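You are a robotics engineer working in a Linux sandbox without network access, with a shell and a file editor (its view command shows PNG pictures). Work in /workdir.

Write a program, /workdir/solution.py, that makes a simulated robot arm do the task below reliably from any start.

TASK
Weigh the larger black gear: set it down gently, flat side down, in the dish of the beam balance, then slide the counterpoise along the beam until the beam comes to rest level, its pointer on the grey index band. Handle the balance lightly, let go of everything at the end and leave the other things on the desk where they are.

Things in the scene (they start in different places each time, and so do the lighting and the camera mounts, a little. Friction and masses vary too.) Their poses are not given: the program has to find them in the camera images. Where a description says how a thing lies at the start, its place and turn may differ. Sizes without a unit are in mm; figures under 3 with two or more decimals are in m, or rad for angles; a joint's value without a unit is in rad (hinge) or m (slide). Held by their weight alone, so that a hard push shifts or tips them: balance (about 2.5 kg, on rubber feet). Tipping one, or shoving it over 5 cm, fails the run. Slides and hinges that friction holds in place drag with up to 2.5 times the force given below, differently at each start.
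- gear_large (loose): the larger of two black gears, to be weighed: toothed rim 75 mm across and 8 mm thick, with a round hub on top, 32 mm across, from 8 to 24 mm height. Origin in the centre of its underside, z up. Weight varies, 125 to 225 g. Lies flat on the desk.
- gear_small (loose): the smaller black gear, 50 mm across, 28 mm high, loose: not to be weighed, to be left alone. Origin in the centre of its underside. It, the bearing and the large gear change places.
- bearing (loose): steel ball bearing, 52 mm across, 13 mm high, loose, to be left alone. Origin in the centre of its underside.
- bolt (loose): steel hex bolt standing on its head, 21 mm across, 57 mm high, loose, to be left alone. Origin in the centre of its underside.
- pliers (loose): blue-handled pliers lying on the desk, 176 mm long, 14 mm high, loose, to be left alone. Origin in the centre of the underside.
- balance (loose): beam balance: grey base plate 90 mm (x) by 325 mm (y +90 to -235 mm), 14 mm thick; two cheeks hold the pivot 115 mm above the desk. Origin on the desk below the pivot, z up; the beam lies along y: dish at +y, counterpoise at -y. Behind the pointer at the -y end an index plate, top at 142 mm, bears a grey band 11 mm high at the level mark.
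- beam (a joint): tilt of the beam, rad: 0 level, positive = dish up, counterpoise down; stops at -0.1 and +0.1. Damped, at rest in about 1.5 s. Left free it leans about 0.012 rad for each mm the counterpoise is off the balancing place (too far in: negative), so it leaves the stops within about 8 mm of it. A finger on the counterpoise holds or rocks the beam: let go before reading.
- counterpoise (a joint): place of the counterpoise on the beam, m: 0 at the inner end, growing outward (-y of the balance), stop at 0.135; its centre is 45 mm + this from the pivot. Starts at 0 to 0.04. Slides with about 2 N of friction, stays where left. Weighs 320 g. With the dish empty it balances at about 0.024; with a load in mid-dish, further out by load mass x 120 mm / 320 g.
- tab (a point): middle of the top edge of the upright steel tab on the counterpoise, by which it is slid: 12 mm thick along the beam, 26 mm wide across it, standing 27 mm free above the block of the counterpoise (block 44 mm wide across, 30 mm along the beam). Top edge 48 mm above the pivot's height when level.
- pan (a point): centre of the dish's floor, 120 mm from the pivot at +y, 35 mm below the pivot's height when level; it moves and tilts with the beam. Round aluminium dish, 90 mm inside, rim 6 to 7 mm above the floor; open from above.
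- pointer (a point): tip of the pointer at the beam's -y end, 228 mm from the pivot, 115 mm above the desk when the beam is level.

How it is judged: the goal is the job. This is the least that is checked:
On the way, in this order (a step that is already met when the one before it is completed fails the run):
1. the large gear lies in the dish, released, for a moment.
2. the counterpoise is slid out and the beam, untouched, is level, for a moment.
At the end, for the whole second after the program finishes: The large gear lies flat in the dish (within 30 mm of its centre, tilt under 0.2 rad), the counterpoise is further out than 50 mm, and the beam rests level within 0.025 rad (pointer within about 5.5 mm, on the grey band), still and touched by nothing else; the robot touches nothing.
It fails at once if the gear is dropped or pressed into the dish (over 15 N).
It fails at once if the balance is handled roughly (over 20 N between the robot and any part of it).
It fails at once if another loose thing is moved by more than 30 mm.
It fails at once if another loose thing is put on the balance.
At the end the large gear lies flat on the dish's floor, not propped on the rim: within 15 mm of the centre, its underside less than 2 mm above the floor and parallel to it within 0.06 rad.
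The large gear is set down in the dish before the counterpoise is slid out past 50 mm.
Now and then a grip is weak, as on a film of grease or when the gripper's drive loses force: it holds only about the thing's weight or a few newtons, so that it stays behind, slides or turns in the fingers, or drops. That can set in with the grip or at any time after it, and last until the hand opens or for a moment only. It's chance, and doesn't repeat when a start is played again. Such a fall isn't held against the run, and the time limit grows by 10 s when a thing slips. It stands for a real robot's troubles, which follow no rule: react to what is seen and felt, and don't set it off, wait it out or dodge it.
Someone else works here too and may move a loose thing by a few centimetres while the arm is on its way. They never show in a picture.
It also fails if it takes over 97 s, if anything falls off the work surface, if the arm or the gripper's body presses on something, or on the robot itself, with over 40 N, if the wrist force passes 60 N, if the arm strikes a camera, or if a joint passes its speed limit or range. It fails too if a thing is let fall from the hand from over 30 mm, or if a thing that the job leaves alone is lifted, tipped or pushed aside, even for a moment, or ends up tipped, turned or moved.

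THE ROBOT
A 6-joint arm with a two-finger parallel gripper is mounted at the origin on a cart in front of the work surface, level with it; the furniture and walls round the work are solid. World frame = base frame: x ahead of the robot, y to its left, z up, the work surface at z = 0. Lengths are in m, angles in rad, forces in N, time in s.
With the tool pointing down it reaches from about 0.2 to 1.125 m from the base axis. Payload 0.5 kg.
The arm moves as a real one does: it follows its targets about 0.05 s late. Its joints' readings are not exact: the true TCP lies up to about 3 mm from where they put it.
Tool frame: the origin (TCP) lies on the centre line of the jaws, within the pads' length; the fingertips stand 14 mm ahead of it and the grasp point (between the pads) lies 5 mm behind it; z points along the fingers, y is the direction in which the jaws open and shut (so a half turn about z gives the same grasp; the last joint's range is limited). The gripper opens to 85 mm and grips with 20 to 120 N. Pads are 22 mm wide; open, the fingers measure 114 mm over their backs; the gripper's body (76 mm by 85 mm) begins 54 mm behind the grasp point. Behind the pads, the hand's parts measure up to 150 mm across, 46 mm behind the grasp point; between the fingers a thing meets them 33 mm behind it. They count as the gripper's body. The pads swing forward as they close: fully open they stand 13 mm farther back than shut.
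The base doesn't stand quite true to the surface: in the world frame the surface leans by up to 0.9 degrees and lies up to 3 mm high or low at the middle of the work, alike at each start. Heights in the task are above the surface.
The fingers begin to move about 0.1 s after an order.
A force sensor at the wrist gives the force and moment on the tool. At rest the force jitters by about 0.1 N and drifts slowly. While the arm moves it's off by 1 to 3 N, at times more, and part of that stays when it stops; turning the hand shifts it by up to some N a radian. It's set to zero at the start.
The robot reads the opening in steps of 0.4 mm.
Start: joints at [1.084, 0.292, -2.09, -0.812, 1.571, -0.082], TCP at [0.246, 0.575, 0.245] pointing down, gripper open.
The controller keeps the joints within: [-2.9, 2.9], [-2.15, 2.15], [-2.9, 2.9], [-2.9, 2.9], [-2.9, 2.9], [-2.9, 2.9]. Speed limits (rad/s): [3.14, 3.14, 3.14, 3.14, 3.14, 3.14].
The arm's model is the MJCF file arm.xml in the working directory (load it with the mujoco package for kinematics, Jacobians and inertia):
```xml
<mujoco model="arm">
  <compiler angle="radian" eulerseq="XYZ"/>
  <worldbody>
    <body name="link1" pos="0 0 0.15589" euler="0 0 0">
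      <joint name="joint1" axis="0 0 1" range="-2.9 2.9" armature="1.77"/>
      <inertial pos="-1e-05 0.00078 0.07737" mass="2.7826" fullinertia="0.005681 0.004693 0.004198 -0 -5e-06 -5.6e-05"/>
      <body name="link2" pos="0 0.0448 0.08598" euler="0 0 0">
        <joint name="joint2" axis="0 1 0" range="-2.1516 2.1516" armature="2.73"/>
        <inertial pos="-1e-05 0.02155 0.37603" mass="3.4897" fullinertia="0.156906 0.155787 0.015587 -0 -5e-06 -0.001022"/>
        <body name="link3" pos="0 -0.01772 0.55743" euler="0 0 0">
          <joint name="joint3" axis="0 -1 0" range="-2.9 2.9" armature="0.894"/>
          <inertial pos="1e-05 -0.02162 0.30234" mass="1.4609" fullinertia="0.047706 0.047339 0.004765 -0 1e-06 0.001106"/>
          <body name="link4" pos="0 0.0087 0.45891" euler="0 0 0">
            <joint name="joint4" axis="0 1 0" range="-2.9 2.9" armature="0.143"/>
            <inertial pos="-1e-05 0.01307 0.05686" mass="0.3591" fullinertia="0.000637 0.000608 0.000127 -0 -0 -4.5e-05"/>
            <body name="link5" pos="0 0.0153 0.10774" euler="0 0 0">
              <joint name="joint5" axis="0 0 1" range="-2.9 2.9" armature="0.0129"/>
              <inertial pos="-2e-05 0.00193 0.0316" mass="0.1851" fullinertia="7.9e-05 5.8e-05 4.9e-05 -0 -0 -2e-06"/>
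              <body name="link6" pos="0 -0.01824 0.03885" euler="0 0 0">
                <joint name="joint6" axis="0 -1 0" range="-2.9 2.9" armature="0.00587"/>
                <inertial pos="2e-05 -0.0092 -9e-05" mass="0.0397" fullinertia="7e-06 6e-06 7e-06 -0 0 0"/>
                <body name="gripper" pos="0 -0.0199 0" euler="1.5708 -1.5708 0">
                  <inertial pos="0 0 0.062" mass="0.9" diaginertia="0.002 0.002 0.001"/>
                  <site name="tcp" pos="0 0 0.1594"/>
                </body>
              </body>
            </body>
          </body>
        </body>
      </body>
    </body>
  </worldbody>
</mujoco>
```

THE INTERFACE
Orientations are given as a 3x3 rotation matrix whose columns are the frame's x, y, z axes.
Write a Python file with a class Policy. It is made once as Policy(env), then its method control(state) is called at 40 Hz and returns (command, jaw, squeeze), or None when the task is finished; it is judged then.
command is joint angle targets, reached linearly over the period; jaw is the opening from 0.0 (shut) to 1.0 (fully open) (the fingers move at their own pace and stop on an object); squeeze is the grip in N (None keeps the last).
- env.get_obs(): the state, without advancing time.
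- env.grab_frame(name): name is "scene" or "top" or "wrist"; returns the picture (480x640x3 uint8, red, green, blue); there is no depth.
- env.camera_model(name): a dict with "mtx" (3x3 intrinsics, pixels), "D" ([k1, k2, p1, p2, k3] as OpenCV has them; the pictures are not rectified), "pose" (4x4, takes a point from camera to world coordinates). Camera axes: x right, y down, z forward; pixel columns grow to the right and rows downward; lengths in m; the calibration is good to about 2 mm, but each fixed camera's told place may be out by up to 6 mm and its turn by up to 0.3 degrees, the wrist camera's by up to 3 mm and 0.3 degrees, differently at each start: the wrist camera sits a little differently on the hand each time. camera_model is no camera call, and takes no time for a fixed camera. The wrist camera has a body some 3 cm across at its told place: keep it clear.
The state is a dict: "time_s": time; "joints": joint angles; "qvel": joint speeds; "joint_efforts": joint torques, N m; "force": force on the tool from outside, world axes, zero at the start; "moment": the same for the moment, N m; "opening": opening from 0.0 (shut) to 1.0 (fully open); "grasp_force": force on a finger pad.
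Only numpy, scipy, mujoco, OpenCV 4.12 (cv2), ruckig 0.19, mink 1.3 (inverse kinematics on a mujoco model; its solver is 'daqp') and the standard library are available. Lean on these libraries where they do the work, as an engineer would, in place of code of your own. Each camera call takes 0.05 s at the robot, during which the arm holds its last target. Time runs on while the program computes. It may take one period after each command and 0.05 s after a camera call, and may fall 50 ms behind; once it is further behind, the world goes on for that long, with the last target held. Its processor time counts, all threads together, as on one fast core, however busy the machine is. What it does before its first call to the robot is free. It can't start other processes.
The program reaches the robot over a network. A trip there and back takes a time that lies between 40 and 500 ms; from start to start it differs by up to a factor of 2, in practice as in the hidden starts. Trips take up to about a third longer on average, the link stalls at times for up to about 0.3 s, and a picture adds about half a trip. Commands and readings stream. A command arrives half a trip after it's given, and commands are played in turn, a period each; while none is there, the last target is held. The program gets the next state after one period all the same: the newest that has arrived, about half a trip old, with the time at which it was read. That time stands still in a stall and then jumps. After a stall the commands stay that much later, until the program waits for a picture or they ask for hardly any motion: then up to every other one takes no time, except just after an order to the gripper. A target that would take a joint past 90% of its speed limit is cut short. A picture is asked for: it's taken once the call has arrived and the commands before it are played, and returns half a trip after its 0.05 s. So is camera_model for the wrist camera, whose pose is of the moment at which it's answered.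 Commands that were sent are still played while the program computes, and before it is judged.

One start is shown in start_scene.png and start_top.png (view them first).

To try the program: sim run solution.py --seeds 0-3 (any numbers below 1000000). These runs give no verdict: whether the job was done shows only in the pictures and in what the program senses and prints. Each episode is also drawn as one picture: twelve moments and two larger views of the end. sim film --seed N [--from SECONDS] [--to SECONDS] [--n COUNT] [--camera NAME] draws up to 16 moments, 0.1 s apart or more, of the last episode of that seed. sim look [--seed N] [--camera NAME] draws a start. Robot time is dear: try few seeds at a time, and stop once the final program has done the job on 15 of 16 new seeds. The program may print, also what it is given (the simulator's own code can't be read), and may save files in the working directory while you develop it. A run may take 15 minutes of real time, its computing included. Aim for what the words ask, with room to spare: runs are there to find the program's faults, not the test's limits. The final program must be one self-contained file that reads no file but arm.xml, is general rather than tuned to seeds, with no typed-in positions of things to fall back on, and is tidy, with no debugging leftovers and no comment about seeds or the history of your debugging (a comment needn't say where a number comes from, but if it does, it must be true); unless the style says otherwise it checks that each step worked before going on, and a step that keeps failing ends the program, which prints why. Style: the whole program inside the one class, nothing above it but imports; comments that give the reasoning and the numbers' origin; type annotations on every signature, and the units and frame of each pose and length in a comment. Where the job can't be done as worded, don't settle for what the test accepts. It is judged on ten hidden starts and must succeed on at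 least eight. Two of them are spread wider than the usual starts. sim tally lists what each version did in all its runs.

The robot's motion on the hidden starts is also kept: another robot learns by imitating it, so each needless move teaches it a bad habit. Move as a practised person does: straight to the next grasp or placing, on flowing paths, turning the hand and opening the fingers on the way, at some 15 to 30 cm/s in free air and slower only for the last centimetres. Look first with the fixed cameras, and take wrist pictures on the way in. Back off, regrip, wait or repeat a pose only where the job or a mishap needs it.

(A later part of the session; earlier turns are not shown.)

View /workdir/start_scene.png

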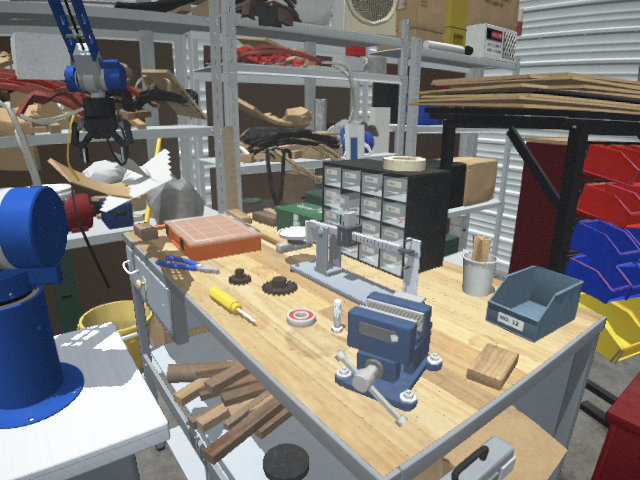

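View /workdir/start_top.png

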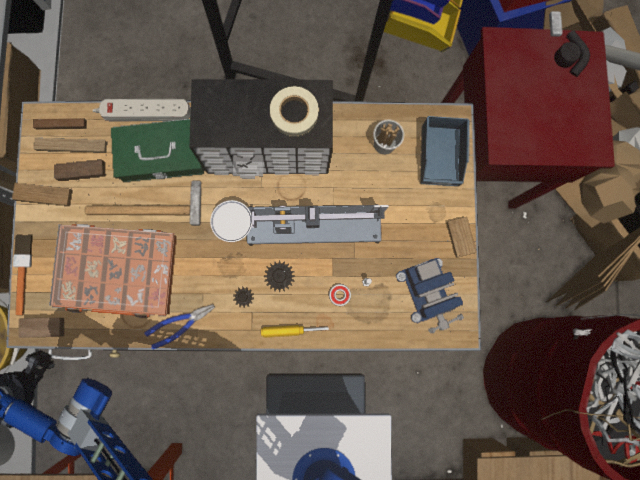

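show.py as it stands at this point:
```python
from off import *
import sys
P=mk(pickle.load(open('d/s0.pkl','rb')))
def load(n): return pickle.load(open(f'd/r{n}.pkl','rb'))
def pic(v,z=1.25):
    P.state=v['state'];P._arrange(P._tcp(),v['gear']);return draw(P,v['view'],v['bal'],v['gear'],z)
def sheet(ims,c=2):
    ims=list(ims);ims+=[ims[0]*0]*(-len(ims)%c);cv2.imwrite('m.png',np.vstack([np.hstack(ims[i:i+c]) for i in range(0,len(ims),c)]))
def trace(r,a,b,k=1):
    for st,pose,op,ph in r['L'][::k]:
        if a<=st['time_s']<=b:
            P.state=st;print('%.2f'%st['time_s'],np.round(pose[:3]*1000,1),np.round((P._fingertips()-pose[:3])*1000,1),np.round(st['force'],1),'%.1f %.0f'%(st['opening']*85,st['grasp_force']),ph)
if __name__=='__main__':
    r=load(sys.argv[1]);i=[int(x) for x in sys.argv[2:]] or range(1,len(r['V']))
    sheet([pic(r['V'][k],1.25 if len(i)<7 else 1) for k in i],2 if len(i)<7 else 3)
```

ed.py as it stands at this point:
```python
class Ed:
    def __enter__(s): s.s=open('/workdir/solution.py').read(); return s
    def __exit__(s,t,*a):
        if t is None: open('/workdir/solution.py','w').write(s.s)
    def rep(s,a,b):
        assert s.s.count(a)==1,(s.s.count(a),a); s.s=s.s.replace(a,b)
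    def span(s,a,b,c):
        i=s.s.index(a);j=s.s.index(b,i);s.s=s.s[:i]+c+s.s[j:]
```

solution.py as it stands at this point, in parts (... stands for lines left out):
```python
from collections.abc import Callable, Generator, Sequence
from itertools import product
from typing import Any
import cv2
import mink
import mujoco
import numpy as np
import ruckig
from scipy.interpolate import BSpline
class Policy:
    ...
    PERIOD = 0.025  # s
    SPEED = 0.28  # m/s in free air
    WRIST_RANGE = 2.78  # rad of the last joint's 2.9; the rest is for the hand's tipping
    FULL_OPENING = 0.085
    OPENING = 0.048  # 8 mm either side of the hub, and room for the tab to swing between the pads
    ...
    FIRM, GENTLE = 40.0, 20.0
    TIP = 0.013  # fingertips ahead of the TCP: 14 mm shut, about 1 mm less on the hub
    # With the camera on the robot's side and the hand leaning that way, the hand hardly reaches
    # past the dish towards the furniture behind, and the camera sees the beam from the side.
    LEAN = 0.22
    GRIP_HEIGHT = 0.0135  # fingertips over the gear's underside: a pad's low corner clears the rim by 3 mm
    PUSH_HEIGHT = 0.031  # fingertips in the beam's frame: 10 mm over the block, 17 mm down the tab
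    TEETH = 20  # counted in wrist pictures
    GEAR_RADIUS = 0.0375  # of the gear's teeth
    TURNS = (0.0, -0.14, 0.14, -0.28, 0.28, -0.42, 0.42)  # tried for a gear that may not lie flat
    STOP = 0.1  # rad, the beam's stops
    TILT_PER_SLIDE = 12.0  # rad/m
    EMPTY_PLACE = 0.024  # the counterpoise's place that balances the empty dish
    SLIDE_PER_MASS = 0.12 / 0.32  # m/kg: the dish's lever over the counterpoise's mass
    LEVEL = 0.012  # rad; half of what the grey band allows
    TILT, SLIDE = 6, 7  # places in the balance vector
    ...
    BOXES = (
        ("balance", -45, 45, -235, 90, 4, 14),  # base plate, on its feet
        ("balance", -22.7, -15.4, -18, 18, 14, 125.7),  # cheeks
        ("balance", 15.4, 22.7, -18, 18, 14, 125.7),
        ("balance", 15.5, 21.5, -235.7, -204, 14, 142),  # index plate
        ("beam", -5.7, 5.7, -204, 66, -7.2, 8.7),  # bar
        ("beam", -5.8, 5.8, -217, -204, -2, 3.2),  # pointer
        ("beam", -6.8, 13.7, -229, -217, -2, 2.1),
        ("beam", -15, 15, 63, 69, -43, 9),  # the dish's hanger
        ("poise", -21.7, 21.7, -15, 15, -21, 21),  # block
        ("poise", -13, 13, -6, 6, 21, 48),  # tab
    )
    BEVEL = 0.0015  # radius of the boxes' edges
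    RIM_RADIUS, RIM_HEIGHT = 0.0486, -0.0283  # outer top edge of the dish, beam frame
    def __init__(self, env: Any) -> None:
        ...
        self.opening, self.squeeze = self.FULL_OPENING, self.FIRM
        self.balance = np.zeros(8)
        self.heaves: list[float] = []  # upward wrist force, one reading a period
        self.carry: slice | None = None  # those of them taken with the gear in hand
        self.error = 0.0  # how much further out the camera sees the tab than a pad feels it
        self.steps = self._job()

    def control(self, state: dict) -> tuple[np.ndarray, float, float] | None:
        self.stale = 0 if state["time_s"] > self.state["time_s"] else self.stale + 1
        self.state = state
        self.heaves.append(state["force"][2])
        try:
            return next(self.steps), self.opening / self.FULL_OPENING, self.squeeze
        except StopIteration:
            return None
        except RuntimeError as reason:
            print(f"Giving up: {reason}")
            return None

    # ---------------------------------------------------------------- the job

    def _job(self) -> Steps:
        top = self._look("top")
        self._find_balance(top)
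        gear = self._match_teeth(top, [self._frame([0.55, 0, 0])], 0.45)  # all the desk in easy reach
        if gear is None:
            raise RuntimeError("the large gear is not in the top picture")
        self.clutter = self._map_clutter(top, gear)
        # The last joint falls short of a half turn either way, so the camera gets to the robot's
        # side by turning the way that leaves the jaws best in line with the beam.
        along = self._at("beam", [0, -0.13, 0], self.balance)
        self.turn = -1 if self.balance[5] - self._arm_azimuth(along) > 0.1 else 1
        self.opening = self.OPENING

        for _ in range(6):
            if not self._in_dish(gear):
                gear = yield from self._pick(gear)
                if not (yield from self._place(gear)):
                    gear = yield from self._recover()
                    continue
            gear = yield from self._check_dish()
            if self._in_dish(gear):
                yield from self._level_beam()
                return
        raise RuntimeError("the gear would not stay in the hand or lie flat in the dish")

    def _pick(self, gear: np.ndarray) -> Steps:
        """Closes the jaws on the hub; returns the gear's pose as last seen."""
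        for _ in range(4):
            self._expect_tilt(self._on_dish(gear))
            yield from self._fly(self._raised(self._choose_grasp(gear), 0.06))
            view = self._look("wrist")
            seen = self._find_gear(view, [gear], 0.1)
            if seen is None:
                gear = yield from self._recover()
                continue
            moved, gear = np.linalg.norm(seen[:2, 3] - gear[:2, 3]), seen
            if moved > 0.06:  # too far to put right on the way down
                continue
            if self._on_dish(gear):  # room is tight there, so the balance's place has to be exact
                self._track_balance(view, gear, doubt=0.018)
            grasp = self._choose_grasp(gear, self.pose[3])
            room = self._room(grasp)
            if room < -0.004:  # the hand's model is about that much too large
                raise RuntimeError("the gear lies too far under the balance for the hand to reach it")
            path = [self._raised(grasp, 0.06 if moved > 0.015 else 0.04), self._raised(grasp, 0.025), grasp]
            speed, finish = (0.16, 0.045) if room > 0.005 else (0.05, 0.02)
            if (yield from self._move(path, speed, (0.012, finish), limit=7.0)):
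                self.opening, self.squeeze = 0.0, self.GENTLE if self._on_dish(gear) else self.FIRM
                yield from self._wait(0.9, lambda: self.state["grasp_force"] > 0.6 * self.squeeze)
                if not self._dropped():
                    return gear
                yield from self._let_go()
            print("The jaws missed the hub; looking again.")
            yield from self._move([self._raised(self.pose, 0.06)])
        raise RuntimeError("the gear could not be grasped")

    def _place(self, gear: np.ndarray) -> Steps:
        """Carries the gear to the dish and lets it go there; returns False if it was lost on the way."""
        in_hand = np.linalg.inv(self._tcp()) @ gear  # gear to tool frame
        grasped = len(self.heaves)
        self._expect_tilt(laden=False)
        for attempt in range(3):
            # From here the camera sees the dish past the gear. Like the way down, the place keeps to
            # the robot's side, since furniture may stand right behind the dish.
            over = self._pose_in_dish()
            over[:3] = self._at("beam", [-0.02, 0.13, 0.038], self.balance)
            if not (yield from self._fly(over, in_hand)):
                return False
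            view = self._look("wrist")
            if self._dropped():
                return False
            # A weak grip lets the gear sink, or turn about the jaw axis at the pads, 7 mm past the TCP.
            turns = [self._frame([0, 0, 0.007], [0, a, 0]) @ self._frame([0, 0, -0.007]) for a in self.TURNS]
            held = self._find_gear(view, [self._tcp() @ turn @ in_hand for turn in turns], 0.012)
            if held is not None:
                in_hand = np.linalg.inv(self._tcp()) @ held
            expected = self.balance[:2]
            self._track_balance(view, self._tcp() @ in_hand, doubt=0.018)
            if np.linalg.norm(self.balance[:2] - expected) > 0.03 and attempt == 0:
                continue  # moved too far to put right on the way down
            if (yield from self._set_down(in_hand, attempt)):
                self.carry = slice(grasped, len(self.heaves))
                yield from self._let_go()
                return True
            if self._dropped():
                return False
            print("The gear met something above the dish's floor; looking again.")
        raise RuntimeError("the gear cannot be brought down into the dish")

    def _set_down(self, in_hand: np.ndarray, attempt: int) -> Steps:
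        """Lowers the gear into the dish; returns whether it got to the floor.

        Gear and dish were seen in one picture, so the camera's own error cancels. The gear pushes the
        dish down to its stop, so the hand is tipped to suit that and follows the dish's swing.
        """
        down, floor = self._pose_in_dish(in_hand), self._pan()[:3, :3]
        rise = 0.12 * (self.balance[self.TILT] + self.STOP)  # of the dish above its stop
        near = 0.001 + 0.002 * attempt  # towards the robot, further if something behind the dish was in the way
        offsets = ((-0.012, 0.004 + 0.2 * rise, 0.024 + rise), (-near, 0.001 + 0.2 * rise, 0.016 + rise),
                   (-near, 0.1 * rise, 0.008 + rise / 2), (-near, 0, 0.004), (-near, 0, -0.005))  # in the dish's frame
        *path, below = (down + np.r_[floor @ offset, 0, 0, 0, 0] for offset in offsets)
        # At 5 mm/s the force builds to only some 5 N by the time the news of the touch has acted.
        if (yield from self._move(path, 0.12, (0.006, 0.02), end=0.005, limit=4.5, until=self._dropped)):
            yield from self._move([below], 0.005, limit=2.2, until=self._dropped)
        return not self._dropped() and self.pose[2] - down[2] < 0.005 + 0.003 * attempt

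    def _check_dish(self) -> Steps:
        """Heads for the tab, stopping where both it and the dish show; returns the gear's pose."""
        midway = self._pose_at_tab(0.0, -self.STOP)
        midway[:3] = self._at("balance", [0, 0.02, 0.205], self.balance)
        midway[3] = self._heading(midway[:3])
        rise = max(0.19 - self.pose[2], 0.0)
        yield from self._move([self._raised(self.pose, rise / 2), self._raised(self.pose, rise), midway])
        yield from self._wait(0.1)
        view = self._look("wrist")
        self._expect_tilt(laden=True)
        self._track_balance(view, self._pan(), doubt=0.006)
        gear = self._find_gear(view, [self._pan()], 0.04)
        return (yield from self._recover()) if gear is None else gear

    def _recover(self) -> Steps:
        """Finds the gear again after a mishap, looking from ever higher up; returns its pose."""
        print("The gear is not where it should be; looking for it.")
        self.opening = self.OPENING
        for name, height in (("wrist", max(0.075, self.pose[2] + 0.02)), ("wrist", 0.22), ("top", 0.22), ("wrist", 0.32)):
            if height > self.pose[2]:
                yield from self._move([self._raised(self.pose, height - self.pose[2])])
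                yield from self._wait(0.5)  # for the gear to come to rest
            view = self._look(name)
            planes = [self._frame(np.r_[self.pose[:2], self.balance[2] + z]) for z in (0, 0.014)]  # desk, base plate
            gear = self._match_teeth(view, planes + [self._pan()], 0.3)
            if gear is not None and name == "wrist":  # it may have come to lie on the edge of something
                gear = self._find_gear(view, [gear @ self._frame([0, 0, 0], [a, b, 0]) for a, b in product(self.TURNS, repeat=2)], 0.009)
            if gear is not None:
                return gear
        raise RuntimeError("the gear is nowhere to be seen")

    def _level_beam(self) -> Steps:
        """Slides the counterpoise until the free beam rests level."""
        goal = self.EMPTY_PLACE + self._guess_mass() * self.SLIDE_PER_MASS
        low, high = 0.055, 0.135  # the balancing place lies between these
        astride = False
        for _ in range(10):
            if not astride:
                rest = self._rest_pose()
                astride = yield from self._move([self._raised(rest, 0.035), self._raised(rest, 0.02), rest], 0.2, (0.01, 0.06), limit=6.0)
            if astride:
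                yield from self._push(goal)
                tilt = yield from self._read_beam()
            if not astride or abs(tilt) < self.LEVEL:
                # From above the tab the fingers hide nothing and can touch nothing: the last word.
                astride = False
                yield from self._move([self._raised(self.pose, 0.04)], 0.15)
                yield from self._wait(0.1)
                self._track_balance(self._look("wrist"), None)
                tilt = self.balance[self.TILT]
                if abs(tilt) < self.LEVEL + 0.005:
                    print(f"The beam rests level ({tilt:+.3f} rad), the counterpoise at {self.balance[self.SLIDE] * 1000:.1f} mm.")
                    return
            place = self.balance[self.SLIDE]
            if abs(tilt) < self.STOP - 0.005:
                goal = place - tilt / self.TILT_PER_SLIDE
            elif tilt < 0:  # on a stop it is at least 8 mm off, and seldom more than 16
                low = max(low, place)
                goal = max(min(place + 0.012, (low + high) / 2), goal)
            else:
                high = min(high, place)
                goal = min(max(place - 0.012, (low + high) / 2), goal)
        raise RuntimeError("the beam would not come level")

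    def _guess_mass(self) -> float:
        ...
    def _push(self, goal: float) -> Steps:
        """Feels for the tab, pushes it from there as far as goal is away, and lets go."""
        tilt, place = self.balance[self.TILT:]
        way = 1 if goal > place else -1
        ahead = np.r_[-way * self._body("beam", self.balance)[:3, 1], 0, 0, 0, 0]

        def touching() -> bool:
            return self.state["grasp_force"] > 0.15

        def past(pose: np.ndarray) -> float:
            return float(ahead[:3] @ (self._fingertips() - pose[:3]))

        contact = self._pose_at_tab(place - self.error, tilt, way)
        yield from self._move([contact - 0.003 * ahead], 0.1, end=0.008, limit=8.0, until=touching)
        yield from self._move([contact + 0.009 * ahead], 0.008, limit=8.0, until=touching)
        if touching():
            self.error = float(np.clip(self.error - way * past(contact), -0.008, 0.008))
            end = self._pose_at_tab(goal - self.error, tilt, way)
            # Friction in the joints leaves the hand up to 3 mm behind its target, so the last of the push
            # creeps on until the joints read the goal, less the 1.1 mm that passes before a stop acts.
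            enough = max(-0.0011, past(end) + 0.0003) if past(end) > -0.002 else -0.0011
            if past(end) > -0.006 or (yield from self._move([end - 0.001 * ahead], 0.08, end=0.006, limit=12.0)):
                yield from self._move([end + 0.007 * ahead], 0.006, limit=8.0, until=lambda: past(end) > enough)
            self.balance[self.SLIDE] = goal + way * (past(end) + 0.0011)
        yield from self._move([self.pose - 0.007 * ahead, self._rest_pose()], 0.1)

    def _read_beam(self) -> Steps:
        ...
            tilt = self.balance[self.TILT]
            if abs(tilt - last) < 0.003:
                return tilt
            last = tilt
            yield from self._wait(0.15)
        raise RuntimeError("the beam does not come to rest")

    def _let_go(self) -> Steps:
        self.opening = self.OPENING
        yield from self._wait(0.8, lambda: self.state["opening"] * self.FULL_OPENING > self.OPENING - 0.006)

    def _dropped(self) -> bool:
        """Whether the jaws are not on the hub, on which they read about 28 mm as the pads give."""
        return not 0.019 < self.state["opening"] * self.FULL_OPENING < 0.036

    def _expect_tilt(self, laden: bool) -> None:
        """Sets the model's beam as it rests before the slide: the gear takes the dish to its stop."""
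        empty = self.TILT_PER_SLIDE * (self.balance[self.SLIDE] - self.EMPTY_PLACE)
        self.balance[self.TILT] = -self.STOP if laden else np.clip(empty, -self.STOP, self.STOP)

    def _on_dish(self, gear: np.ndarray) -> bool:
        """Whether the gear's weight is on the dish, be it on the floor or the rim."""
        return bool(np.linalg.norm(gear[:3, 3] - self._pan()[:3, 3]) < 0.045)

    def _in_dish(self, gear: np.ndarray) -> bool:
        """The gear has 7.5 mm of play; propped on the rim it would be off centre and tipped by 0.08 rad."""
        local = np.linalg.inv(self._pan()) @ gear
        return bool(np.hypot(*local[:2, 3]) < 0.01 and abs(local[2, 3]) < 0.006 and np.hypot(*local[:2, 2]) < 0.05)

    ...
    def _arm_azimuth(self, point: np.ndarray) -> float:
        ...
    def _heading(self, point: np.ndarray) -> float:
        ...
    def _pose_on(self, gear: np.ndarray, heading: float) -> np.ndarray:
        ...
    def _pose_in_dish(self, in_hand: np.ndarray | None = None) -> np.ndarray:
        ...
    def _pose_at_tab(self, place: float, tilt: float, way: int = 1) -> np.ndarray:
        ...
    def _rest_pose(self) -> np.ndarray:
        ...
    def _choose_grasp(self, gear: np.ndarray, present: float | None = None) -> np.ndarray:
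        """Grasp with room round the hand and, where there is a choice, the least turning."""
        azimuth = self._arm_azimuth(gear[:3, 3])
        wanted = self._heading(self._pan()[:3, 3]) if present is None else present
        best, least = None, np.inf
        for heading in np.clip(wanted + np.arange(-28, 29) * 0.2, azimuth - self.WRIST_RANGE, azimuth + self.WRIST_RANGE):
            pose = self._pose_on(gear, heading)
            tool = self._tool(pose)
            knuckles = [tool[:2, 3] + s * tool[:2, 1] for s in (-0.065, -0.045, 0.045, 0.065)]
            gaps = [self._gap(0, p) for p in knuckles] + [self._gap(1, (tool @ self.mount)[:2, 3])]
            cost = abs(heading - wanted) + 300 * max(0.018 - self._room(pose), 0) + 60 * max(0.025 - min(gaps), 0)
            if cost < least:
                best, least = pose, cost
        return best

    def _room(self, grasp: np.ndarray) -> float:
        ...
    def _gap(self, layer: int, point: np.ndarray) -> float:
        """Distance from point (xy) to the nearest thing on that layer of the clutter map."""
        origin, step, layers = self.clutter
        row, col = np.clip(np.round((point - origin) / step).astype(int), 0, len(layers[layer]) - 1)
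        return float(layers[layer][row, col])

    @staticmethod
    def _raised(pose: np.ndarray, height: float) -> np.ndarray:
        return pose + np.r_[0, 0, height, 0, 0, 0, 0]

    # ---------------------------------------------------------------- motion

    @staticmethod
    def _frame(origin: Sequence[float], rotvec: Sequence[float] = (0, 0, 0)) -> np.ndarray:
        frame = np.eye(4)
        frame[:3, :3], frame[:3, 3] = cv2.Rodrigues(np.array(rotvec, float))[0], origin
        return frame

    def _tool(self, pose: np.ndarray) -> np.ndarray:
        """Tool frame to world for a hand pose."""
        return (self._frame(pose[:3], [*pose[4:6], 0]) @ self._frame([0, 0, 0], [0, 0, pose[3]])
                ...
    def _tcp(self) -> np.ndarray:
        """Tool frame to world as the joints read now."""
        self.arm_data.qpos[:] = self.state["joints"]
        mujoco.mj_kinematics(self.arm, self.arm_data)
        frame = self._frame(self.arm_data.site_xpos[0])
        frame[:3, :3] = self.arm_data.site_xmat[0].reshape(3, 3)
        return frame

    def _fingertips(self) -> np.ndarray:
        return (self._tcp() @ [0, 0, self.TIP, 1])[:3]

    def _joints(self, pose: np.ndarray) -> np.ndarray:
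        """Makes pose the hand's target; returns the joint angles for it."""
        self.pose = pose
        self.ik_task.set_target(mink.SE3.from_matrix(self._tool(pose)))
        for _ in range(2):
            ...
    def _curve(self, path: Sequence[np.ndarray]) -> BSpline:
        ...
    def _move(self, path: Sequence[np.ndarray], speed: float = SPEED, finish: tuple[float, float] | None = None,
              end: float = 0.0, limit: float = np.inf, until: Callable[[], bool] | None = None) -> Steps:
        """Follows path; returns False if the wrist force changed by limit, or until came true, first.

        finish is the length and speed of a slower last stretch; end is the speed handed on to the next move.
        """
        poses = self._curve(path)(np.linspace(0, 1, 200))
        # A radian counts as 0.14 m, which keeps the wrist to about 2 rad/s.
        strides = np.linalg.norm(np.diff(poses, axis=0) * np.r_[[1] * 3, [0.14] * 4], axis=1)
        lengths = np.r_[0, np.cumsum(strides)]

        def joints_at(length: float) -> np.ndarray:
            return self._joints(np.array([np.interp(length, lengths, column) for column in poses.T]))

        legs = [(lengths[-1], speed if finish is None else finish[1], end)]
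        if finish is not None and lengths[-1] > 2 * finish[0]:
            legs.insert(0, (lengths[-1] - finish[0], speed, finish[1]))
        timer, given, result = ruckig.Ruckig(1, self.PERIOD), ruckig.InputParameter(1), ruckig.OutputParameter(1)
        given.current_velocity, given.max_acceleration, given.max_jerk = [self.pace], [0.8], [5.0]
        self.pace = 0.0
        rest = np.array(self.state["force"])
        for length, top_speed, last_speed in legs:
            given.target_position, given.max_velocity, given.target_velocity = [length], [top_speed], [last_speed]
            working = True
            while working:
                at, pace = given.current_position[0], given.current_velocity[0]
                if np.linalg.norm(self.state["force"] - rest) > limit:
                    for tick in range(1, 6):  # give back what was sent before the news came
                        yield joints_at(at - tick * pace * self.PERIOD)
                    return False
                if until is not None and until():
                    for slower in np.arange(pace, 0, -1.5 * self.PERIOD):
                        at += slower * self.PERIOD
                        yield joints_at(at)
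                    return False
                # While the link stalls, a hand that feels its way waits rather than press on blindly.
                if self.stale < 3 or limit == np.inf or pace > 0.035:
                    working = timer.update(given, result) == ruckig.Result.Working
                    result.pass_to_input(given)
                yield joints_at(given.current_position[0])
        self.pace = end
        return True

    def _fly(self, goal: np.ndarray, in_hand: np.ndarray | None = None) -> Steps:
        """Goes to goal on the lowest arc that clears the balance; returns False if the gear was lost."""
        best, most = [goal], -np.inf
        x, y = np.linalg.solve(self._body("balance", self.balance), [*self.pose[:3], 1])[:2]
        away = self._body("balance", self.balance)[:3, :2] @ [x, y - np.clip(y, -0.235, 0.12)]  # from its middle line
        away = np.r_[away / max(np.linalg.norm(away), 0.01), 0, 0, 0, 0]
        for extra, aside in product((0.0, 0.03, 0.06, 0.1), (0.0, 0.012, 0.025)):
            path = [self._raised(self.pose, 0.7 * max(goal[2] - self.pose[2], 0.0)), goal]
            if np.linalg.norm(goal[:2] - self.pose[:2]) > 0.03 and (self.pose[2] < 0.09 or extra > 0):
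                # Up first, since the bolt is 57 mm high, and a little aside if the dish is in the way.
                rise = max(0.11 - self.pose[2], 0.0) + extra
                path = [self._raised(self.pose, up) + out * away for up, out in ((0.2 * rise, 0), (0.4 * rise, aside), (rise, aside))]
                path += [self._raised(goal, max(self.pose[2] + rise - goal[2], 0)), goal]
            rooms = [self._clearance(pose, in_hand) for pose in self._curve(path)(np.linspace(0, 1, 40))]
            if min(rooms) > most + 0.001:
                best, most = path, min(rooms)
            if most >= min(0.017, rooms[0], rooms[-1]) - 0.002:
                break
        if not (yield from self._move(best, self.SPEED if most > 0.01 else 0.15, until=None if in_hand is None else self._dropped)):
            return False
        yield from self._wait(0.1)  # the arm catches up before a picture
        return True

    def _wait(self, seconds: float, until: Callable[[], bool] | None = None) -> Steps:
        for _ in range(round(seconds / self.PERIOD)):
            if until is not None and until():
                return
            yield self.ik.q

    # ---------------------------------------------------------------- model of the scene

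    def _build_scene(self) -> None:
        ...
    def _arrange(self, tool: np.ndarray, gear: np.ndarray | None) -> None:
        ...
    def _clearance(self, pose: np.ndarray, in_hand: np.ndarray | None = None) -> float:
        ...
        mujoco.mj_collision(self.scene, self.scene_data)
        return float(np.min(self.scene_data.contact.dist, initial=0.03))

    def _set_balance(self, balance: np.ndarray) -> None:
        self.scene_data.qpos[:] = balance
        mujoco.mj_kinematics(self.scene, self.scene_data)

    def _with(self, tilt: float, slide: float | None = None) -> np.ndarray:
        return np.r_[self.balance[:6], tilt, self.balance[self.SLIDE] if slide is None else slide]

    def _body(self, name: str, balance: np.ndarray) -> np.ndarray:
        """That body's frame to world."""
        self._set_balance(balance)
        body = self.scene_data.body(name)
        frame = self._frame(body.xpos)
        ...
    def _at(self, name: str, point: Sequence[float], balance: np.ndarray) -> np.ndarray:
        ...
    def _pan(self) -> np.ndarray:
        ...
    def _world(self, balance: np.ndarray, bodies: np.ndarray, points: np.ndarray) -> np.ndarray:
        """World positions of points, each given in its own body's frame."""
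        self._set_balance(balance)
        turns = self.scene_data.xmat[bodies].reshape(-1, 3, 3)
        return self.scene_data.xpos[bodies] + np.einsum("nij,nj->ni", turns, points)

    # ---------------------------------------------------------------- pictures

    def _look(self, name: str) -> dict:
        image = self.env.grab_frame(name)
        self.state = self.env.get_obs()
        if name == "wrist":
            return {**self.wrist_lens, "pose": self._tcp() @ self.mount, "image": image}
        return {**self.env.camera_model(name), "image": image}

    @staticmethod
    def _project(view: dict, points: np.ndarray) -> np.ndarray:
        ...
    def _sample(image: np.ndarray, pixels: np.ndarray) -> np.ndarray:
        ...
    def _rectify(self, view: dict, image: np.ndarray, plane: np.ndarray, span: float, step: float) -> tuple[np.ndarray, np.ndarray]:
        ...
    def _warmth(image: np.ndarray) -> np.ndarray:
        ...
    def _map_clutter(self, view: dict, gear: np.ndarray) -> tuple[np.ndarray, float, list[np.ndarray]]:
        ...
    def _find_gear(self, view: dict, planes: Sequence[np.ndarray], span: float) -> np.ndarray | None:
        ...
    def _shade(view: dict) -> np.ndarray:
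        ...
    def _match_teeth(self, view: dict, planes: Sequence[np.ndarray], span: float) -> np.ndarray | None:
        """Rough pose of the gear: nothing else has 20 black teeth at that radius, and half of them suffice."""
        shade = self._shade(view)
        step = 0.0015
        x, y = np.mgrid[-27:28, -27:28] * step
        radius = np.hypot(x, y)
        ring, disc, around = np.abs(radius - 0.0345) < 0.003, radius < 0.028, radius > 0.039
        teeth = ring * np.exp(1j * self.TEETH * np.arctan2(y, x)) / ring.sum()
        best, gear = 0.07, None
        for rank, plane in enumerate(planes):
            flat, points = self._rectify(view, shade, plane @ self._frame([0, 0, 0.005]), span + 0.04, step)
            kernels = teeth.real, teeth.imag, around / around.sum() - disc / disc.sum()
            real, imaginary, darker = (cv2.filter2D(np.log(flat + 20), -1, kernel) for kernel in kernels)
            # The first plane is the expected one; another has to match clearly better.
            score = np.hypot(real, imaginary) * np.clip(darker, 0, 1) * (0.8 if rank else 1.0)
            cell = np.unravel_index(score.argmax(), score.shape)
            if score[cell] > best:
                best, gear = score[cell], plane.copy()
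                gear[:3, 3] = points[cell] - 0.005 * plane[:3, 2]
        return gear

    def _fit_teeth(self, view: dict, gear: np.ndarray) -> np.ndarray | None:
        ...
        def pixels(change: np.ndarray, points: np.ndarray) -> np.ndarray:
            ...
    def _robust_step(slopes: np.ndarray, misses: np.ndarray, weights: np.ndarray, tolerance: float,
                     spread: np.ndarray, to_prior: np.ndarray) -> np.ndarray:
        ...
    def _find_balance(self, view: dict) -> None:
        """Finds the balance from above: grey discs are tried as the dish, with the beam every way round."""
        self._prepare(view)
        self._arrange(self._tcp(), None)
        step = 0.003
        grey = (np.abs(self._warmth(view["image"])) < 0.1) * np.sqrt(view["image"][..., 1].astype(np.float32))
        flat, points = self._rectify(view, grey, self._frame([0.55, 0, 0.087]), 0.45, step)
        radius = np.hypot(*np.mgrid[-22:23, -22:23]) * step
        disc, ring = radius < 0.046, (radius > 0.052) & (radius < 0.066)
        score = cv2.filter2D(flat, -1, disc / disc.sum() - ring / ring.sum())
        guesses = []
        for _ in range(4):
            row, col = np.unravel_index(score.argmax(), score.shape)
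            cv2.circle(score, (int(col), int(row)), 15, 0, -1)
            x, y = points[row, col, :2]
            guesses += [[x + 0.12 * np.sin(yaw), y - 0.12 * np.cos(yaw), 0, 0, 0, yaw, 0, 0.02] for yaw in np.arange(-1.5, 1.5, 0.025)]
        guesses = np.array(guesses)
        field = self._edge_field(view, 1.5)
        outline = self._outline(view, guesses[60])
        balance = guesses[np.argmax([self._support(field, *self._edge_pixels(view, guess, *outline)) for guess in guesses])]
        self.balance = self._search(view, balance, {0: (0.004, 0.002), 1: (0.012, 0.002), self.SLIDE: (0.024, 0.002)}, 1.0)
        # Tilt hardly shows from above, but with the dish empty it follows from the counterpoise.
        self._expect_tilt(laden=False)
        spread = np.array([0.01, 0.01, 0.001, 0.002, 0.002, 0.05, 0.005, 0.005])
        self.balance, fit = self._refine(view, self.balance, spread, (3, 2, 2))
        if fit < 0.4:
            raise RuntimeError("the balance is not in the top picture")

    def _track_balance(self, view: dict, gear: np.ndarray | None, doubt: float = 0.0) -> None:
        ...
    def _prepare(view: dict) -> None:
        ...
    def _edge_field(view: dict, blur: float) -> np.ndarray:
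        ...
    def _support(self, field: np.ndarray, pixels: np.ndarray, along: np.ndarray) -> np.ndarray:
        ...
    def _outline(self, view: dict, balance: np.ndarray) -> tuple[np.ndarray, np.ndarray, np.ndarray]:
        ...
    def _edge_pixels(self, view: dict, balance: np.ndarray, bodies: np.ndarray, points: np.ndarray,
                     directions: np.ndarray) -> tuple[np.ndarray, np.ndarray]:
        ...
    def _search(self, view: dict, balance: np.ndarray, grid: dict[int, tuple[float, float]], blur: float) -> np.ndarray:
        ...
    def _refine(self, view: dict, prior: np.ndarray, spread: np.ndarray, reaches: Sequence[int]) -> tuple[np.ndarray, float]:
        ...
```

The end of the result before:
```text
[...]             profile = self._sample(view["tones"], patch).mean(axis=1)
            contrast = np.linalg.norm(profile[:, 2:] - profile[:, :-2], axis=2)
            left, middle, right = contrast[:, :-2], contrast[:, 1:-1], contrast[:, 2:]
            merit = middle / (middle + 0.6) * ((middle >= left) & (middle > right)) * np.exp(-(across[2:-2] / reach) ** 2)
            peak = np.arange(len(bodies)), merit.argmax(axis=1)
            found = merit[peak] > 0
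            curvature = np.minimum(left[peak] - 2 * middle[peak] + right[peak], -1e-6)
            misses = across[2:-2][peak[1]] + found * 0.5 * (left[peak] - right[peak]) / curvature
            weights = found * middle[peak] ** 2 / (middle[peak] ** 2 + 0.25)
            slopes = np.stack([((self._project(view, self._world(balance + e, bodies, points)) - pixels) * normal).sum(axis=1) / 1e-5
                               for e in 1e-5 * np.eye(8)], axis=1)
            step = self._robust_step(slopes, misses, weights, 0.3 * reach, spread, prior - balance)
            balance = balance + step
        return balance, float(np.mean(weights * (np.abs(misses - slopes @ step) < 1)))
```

```bash
cd /workdir; python3 -c "
from show import *
r=load(6069);V=r['V'];sheet([pic(V[2]),pic(V[3])]);print(V[0]['bal'])"
```

View /workdir/m.png

```text
[ 0.602   0.0172 -0.0002 -0.0008  0.0016  0.2337 -0.0255  0.0208]
```

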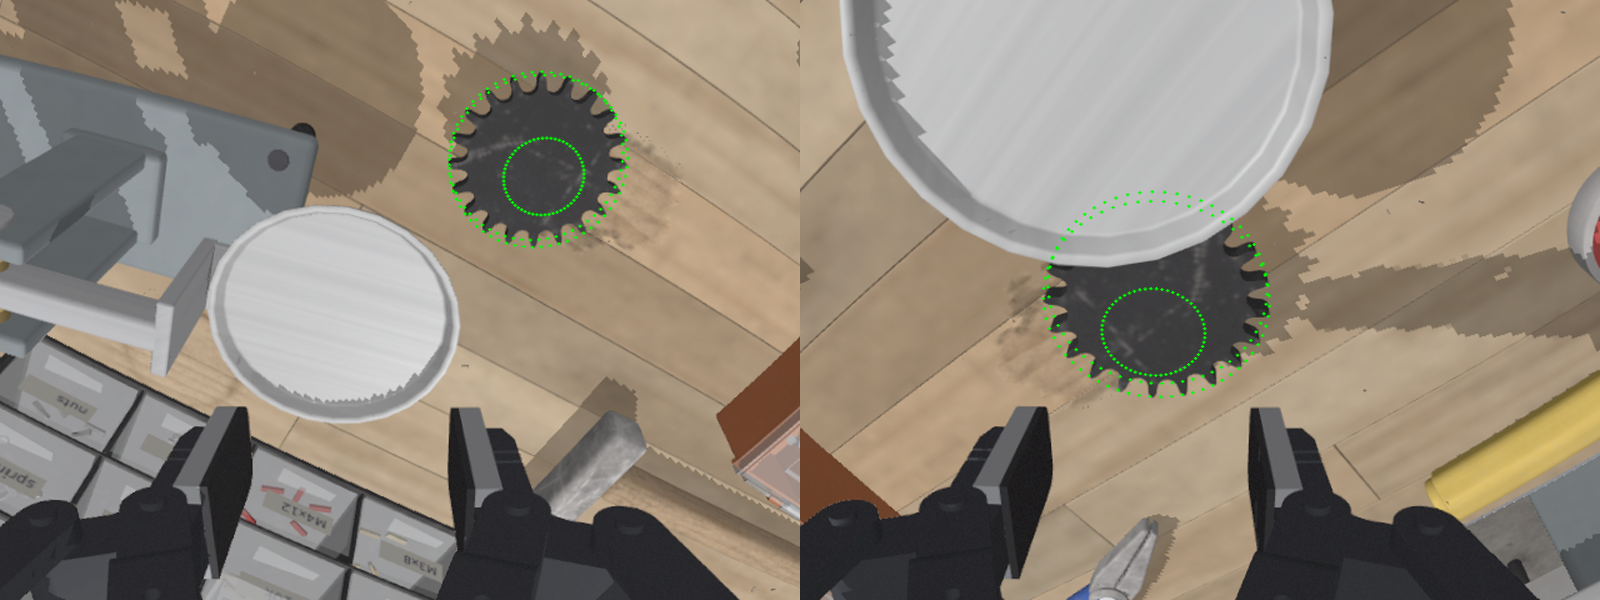

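```bash
cd /workdir; python3 - <<'E'
from ed import Ed
with Ed() as e:
    e.rep('''                yield from self._let_go()
            print("The jaws missed the hub; looking again.")
            yield from self._move([self._raised(self.pose, 0.06)])
''','''                yield from self._let_go()
            yield from self._move([self._raised(self.pose, 0.06)])
            if 0.009 < gear[2, 3] < 0.024 and moved < 0.01 and self._off_plate(gear):  # the hub is 16 mm high
                raise RuntimeError("the gear has landed on its hub, and the hand cannot turn it over")
            print("The jaws missed the hub; looking again.")
''')
    e.rep("    def _on_dish(",'''    def _off_plate(self, gear: np.ndarray) -> bool:
        """Whether the gear's centre lies beside the balance's base plate."""
        return bool(np.linalg.norm(self._from_middle(gear[:3, 3])) > 0.045)

    def _on_dish(''')
    e.span("        x, y = np.linalg.solve(self._body(","        for extra, aside",'''        away = self._from_middle(self.pose[:3])
        away = np.r_[away / max(np.linalg.norm(away), 0.01), 0, 0, 0, 0]
''')
    e.rep("    def _pan(",'''    def _from_middle(self, point: np.ndarray) -> np.ndarray:
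        """Level world vector to point from the balance's middle line, which runs from pointer to dish."""
        frame = self._body("balance", self.balance)
        x, y = np.linalg.solve(frame, [*point, 1])[:2]
        return frame[:3, :2] @ [x, y - np.clip(y, -0.235, 0.12)]

    def _pan(''')
    e.rep('''                gear = self._find_gear(view, [gear @ self._frame([0, 0, 0], [a, b, 0]) for a, b in product(self.TURNS, repeat=2)], 0.009)
''','''                planes = [gear @ self._frame([0, 0, 0], [a, b, 0]) for a, b in product(self.TURNS, repeat=2)]
                gear = self._find_gear(view, planes, 0.009)
''')
    e.rep('''                astride = yield from self._move([self._raised(rest, 0.035), self._raised(rest, 0.02), rest], 0.2, (0.01, 0.06), limit=6.0)
''','''                path = [self._raised(rest, 0.035), self._raised(rest, 0.02), rest]
                astride = yield from self._move(path, 0.2, (0.01, 0.06), limit=6.0)
''')
    e.rep('''                    print(f"The beam rests level ({tilt:+.3f} rad), the counterpoise at {self.balance[self.SLIDE] * 1000:.1f} mm.")
''','''                    print(f"Level within {abs(tilt):.3f} rad; counterpoise at {self.balance[self.SLIDE]:.4f} m.")
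''')
    e.rep('''        return bool(np.hypot(*local[:2, 3]) < 0.01 and''','''        return bool(np.hypot(*local[:2, 3]) < 0.01 and''')
    e.rep('''        for heading in np.clip(wanted + np.arange(-28, 29) * 0.2, azimuth - self.WRIST_RANGE, azimuth + self.WRIST_RANGE):
''','''        reach = azimuth - self.WRIST_RANGE, azimuth + self.WRIST_RANGE
        for heading in np.clip(wanted + np.arange(-28, 29) * 0.2, *reach):
''')
    e.rep("            cost = abs(heading","            # In radians of turning: 1 mm short of 18 from the balance costs 0.3, of 25 from clutter 0.06.\n            cost = abs(heading")
    e.rep('''                path = [self._raised(self.pose, up) + out * away for up, out in ((0.2 * rise, 0), (0.4 * rise, aside), (rise, aside))]
''','''                path = [self._raised(self.pose, up * rise) + out * away for up, out in ((0.2, 0), (0.4, aside), (1, aside))]
''')
    e.rep('''        if not (yield from self._move(best, self.SPEED if most > 0.01 else 0.15, until=None if in_hand is None else self._dropped)):
''','''        speed = self.SPEED if most > 0.01 else 0.15  # at full speed the arm strays up to 6 mm off its path
        if not (yield from self._move(best, speed, until=None if in_hand is None else self._dropped)):
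''')
    e.rep('''"""Goes to goal on the lowest arc that clears the balance; returns False if the gear was lost."""''','''"""Goes to a hand pose on the lowest arc that clears the balance; returns False if the gear was lost.

        in_hand, gear to tool frame, is given while the gear is carried.
        """''')
    e.rep('''"""Lowers the gear into the dish; returns''','''"""Lowers the gear (in_hand: gear to tool frame) into the dish; returns''')
    e.rep('''    def _job(self) -> Steps:
''','''    def _job(self) -> Steps:
        """The whole task; a step that keeps failing raises RuntimeError with the reason."""
''')
    e.rep('''-> tuple[np.ndarray, float, float] | None:
''','''-> tuple[np.ndarray, float, float] | None:
        """Joint targets (rad), jaw (0 to 1) and squeeze (N) for this period, or None at the end."""
''')
    e.rep('''    def _let_go(self) -> Steps:
''','''    def _let_go(self) -> Steps:
        """Opens the jaws and waits until they are clear of the hub."""
''')
    e.rep('''height: float) -> np.ndarray:
        return pose''','''height: float) -> np.ndarray:
        """The hand pose moved up by height (m, world z)."""
        return pose''')
    e.rep('''= (0, 0, 0)) -> np.ndarray:
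''','''= (0, 0, 0)) -> np.ndarray:
        """4x4 transform from an origin (m) and a rotation vector (rad), both in the outer frame."""
''')
    e.rep('''    def _fingertips(self) -> np.ndarray:
''','''    def _fingertips(self) -> np.ndarray:
        """World point midway between the fingertips as the joints read now."""
''')
    e.rep('''until: Callable[[], bool] | None = None) -> Steps:
        for _''','''until: Callable[[], bool] | None = None) -> Steps:
        """Holds the target for that long, or until until comes true."""
        for _''')
    e.rep('''slide: float | None = None) -> np.ndarray:
''','''slide: float | None = None) -> np.ndarray:
        """The balance with another tilt (rad) and, if given, place of the counterpoise (m)."""
''')
    e.rep('''    def _look(self, name: str) -> dict:
''','''    def _look(self, name: str) -> dict:
        """A view from that camera. The wrist camera's pose follows from the joints, which saves a trip."""
''')
    e.rep('''        def past(pose: np.ndarray) -> float:
''','''        def past(pose: np.ndarray) -> float:
            """How far (m) the fingertips read beyond a hand pose in the direction of the push."""
''')
    e.rep('''            enough = max(-0.0011, past(end) + 0.0003) if past(end) > -0.002 else -0.0011
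''','''            # Even the shortest push waits until the tab has begun to slide.
            enough = max(-0.0011, past(end) + 0.0003)
''')
    e.rep('''"""Feels for the tab, pushes it from there as far as goal is away, and lets go."""''','''"""Feels for the tab, pushes it from there as far as goal (m on the slide) is away, and lets go."""''')
    e.rep('''            return self.state["grasp_force"] > 0.15
''','''            return self.state["grasp_force"] > 0.15  # a free pad reads zero
''')
    e.rep('''        rise = max(0.19 - self.pose[2], 0.0)
''','''        rise = max(0.19 - self.pose[2], 0.0)  # straight up out of the dish, to pass over the hanger
''')
    e.rep("[0, 0.02, 0.205], self.balance)","[0, 0.02, 0.205], self.balance)  # 30 mm above the tab's top")
    e.rep("    GEAR_RADIUS = 0.0375  # of the gear's teeth","    GEAR_RADIUS = 0.0375  # to the tips of the teeth")
    e.rep("best, gear = 0.07, None","best, gear = 0.07, None  # the gear scores 0.1 to 0.4, the rest of the room up to about 0.065")
    e.rep('"""Finds the balance from above: grey discs are tried as the dish, with the beam every way round."""','"""Finds the balance from above: grey discs are tried as the dish, with the beam turned through 170 degrees."""')
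    e.rep('''        outline = self._outline(view, guesses[60])
''','''        outline = self._outline(view, guesses[60])  # from so high up, one outline serves for all
''')
E
awk 'length>120{print FILENAME":"NR": "$0}' solution.py; sed -n '/<worldbody>/,/seeing the gear/p' solution.py
```

```text
solution.py:238:         for name, height in (("wrist", max(0.075, self.pose[2] + 0.02)), ("wrist", 0.22), ("top", 0.22), ("wrist", 0.32)):
solution.py:541:                 path = [self._raised(self.pose, up * rise) + out * away for up, out in ((0.2, 0), (0.4, aside), (1, aside))]
solution.py:574:                 edges += [(list(geoms).index(body) + 1, middle + half * (a + b + u * axes[axis]), axes[axis], a, b, self.BEVEL)
solution.py:579:             edges.append((2, self.RIM_RADIUS * out + [0, 0.12, self.RIM_HEIGHT], np.cross(axes[2], out), out, axes[2], 0))
solution.py:586:             <default><geom contype="0" margin="0.03"/><default class="moved"><geom contype="1" conaffinity="0"/></default></default>
solution.py:685:     def _rectify(self, view: dict, image: np.ndarray, plane: np.ndarray, span: float, step: float) -> tuple[np.ndarray, np.ndarray]:
solution.py:700:         warmth, points = self._rectify(view, self._warmth(view["image"]), self._frame(gear[:3, 3] + [0, 0, 0.03]), 0.3, step)
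solution.py:762:             profiles = self._sample(shade, pixels(offset, outward[:, :, None] * radii[:, None] + edge[:, :, None])).min(axis=1)
solution.py:771:             slopes = np.stack([((pixels(offset + e, tips) - at) * normal).sum(axis=1) / scale for e in 1e-4 * np.eye(5)], axis=1)
solution.py:805:             guesses += [[x + 0.12 * np.sin(yaw), y - 0.12 * np.cos(yaw), 0, 0, 0, yaw, 0, 0.02] for yaw in np.arange(-1.5, 1.5, 0.025)]
solution.py:809:         balance = guesses[np.argmax([self._support(field, *self._edge_pixels(view, guess, *outline)) for guess in guesses])]
solution.py:810:         self.balance = self._search(view, balance, {0: (0.004, 0.002), 1: (0.012, 0.002), self.SLIDE: (0.024, 0.002)}, 1.0)
solution.py:899:         slopes = np.array([(self._world(balance + 1e-5 * unit, bodies, points) - here).ravel() / 1e-5 for unit in units])
solution.py:902:         changes = changes[np.abs((balance + changes @ units)[:, self.TILT]) <= max(self.STOP + 0.008, abs(balance[self.TILT]))]
solution.py:906:         return balance + changes[np.argmax(self._support(self._edge_field(view, blur), pixels, along) - 0.5 * toll)] @ units
solution.py:908:     def _refine(self, view: dict, prior: np.ndarray, spread: np.ndarray, reaches: Sequence[int]) -> tuple[np.ndarray, float]:
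solution.py:924:             merit = middle / (middle + 0.6) * ((middle >= left) & (middle > right)) * np.exp(-(across[2:-2] / reach) ** 2)
solution.py:930:             slopes = np.stack([((self._project(view, self._world(balance + e, bodies, points)) - pixels) * normal).sum(axis=1) / 1e-5
            <worldbody>
              <body name="balance">{geoms["balance"]}
                <joint type="slide" axis="1 0 0"/><joint type="slide" axis="0 1 0"/><joint type="slide" axis="0 0 1"/>
                <joint axis="1 0 0"/><joint axis="0 1 0"/><joint axis="0 0 1"/>
                <body name="beam" pos="0 0 0.115"><joint axis="1 0 0"/>{geoms["beam"]}
                  <geom type="cylinder" pos="0 0.12 -0.034" size="0.048 0.005"/>
                  <body name="poise" pos="0 -0.045 0"><joint type="slide" axis="0 -1 0"/>{geoms["poise"]}</body>
                </body>
              </body>
              <body name="hand" mocap="true" childclass="moved">{fingers}
                <geom type="capsule" size="0.044" fromto="0 0 -0.1 0 0 -0.2"/>
                <geom size="0.022" pos="0.078 0.011 -0.13" group="1"/>
              </body>
              <body name="gear" mocap="true" childclass="moved">
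                <geom type="cylinder" pos="0 0 0.004" size="0.0385 0.004"/>
                <geom type="cylinder" pos="0 0 0.016" size="0.016 0.008"/>
              </body>
            </worldbody></mujoco>""")
        self.scene_data = mujoco.MjData(self.scene)

    def _arrange(self, tool: np.ndarray, gear: np.ndarray | None) -> None:
        """Puts the model's hand and gear in place; without a pose the gear goes far below the desk."""
        for index, frame in enumerate((tool, self._frame([0, 0, -5]) if gear is None else gear)):
            self.scene_data.mocap_pos[index] = frame[:3, 3]
            mujoco.mju_mat2Quat(self.scene_data.mocap_quat[index], frame[:3, :3].flatten())

    def _clearance(self, pose: np.ndarray, in_hand: np.ndarray | None = None) -> float:
        """Distance, up to 30 mm, from the hand at pose and what it holds to the balance."""
        tool = self._tool(pose)
        self._arrange(tool, None if in_hand is None else tool @ in_hand)
        self._set_balance(self.balance)
        mujoco.mj_collision(self.scene, self.scene_data)
        return float(np.min(self.scene_data.contact.dist, initial=0.03))

    def _set_balance(self, balance: np.ndarray) -> None:
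        self.scene_data.qpos[:] = balance
        mujoco.mj_kinematics(self.scene, self.scene_data)

    def _with(self, tilt: float, slide: float | None = None) -> np.ndarray:
        """The balance with another tilt (rad) and, if given, place of the counterpoise (m)."""
        return np.r_[self.balance[:6], tilt, self.balance[self.SLIDE] if slide is None else slide]

    def _body(self, name: str, balance: np.ndarray) -> np.ndarray:
        """That body's frame to world."""
        self._set_balance(balance)
        body = self.scene_data.body(name)
        frame = self._frame(body.xpos)
        frame[:3, :3] = body.xmat.reshape(3, 3)
        return frame

    def _at(self, name: str, point: Sequence[float], balance: np.ndarray) -> np.ndarray:
        """World position of a point given in that body's frame."""
        return (self._body(name, balance) @ [*point, 1])[:3]

    def _from_middle(self, point: np.ndarray) -> np.ndarray:
        """Level world vector to point from the balance's middle line, which runs from pointer to dish."""
        frame = self._body("balance", self.balance)
        x, y = np.linalg.solve(frame, [*point, 1])[:2]
        return frame[:3, :2] @ [x, y - np.clip(y, -0.235, 0.12)]

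    def _pan(self) -> np.ndarray:
        """Frame of the middle of the dish's floor, with the dish down on its stop.

        The floor is 35 mm below the pivot, but the gear is felt to land 1.5 mm above where the fit puts that.
        """
        return self._body("beam", self._with(tilt=-self.STOP)) @ self._frame([0, 0.12, -0.0335])

    def _world(self, balance: np.ndarray, bodies: np.ndarray, points: np.ndarray) -> np.ndarray:
        """World positions of points, each given in its own body's frame."""
        self._set_balance(balance)
        turns = self.scene_data.xmat[bodies].reshape(-1, 3, 3)
        return self.scene_data.xpos[bodies] + np.einsum("nij,nj->ni", turns, points)

    # ---------------------------------------------------------------- pictures

    def _look(self, name: str) -> dict:
        """A view from that camera. The wrist camera's pose follows from the joints, which saves a trip."""
        image = self.env.grab_frame(name)
        self.state = self.env.get_obs()
        if name == "wrist":
            return {**self.wrist_lens, "pose": self._tcp() @ self.mount, "image": image}
        return {**self.env.camera_model(name), "image": image}

    @staticmethod
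    def _project(view: dict, points: np.ndarray) -> np.ndarray:
        """Pixels of world points. The lenses have radial distortion only, capped far outside the picture."""
        local = (points - view["pose"][:3, 3]) @ view["pose"][:3, :3]
        flat = local[..., :2] / np.maximum(local[..., 2:], 0.01)
        r2 = np.minimum((flat * flat).sum(axis=-1, keepdims=True), 1.5)
        return flat * (1 + r2 * (view["D"][0] + r2 * view["D"][1])) * np.diag(view["mtx"])[:2] + view["mtx"][:2, 2]

    @staticmethod
    def _sample(image: np.ndarray, pixels: np.ndarray) -> np.ndarray:
        """Interpolated values of image at an array of pixels of any shape."""
        grid = pixels.reshape(-1, *pixels.shape[-2:]).astype(np.float32)
        values = cv2.remap(image, grid, None, cv2.INTER_LINEAR, borderMode=cv2.BORDER_REPLICATE)
        return values.reshape(pixels.shape[:-1] + image.shape[2:])

    def _rectify(self, view: dict, image: np.ndarray, plane: np.ndarray, span: float, step: float) -> tuple[np.ndarray, np.ndarray]:
        """Image as it falls on the xy plane of a frame (rows along x), and each cell's world position."""
        ticks = np.arange(-span, span, step)
        points = plane[:3, 3] + ticks[:, None, None] * plane[:3, 0] + ticks[:, None] * plane[:3, 1]
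        return self._sample(image, self._project(view, points)), points

    @staticmethod
    def _warmth(image: np.ndarray) -> np.ndarray:
        """Red less blue for its brightness: wood has it in light and shade alike, metal has none."""
        red, _, blue = cv2.split(image.astype(np.float32))
        return (red - blue) / (red + blue + 10)

    def _map_clutter(self, view: dict, gear: np.ndarray) -> tuple[np.ndarray, float, list[np.ndarray]]:
        """Distance maps round the gear (origin xy, cell size, layers): to any thing, and to bulky things."""
        step = 0.003
        warmth, points = self._rectify(view, self._warmth(view["image"]), self._frame(gear[:3, 3] + [0, 0, 0.03]), 0.3, step)
        things = (warmth < 0.1) & (np.linalg.norm(points[..., :2] - gear[:2, 3], axis=-1) > 0.045)
        # The balance is left out: its own model gives truer clearances.
        local = (points - self.balance[:3]) @ self._body("balance", self.balance)[:3, :3]
        things &= (np.abs(local[..., 0]) > 0.06) | (np.abs(local[..., 1] + 0.035) > 0.22)
        # So is the floor, outside the hull of the largest stretch of wood.
        contours, _ = cv2.findContours((warmth > 0.2).astype(np.uint8), cv2.RETR_EXTERNAL, cv2.CHAIN_APPROX_SIMPLE)
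        things &= cv2.fillConvexPoly(np.zeros(things.shape, np.uint8), cv2.convexHull(max(contours, key=len)), 1) > 0
        masks = [cv2.morphologyEx(things.astype(np.uint8), cv2.MORPH_OPEN, np.ones((n, n), np.uint8)) for n in (3, 19)]
        return points[0, 0, :2], step, [cv2.distanceTransform(1 - mask, cv2.DIST_L2, 3) * step for mask in masks]

    # ---------------------------------------------------------------- seeing the gear
```

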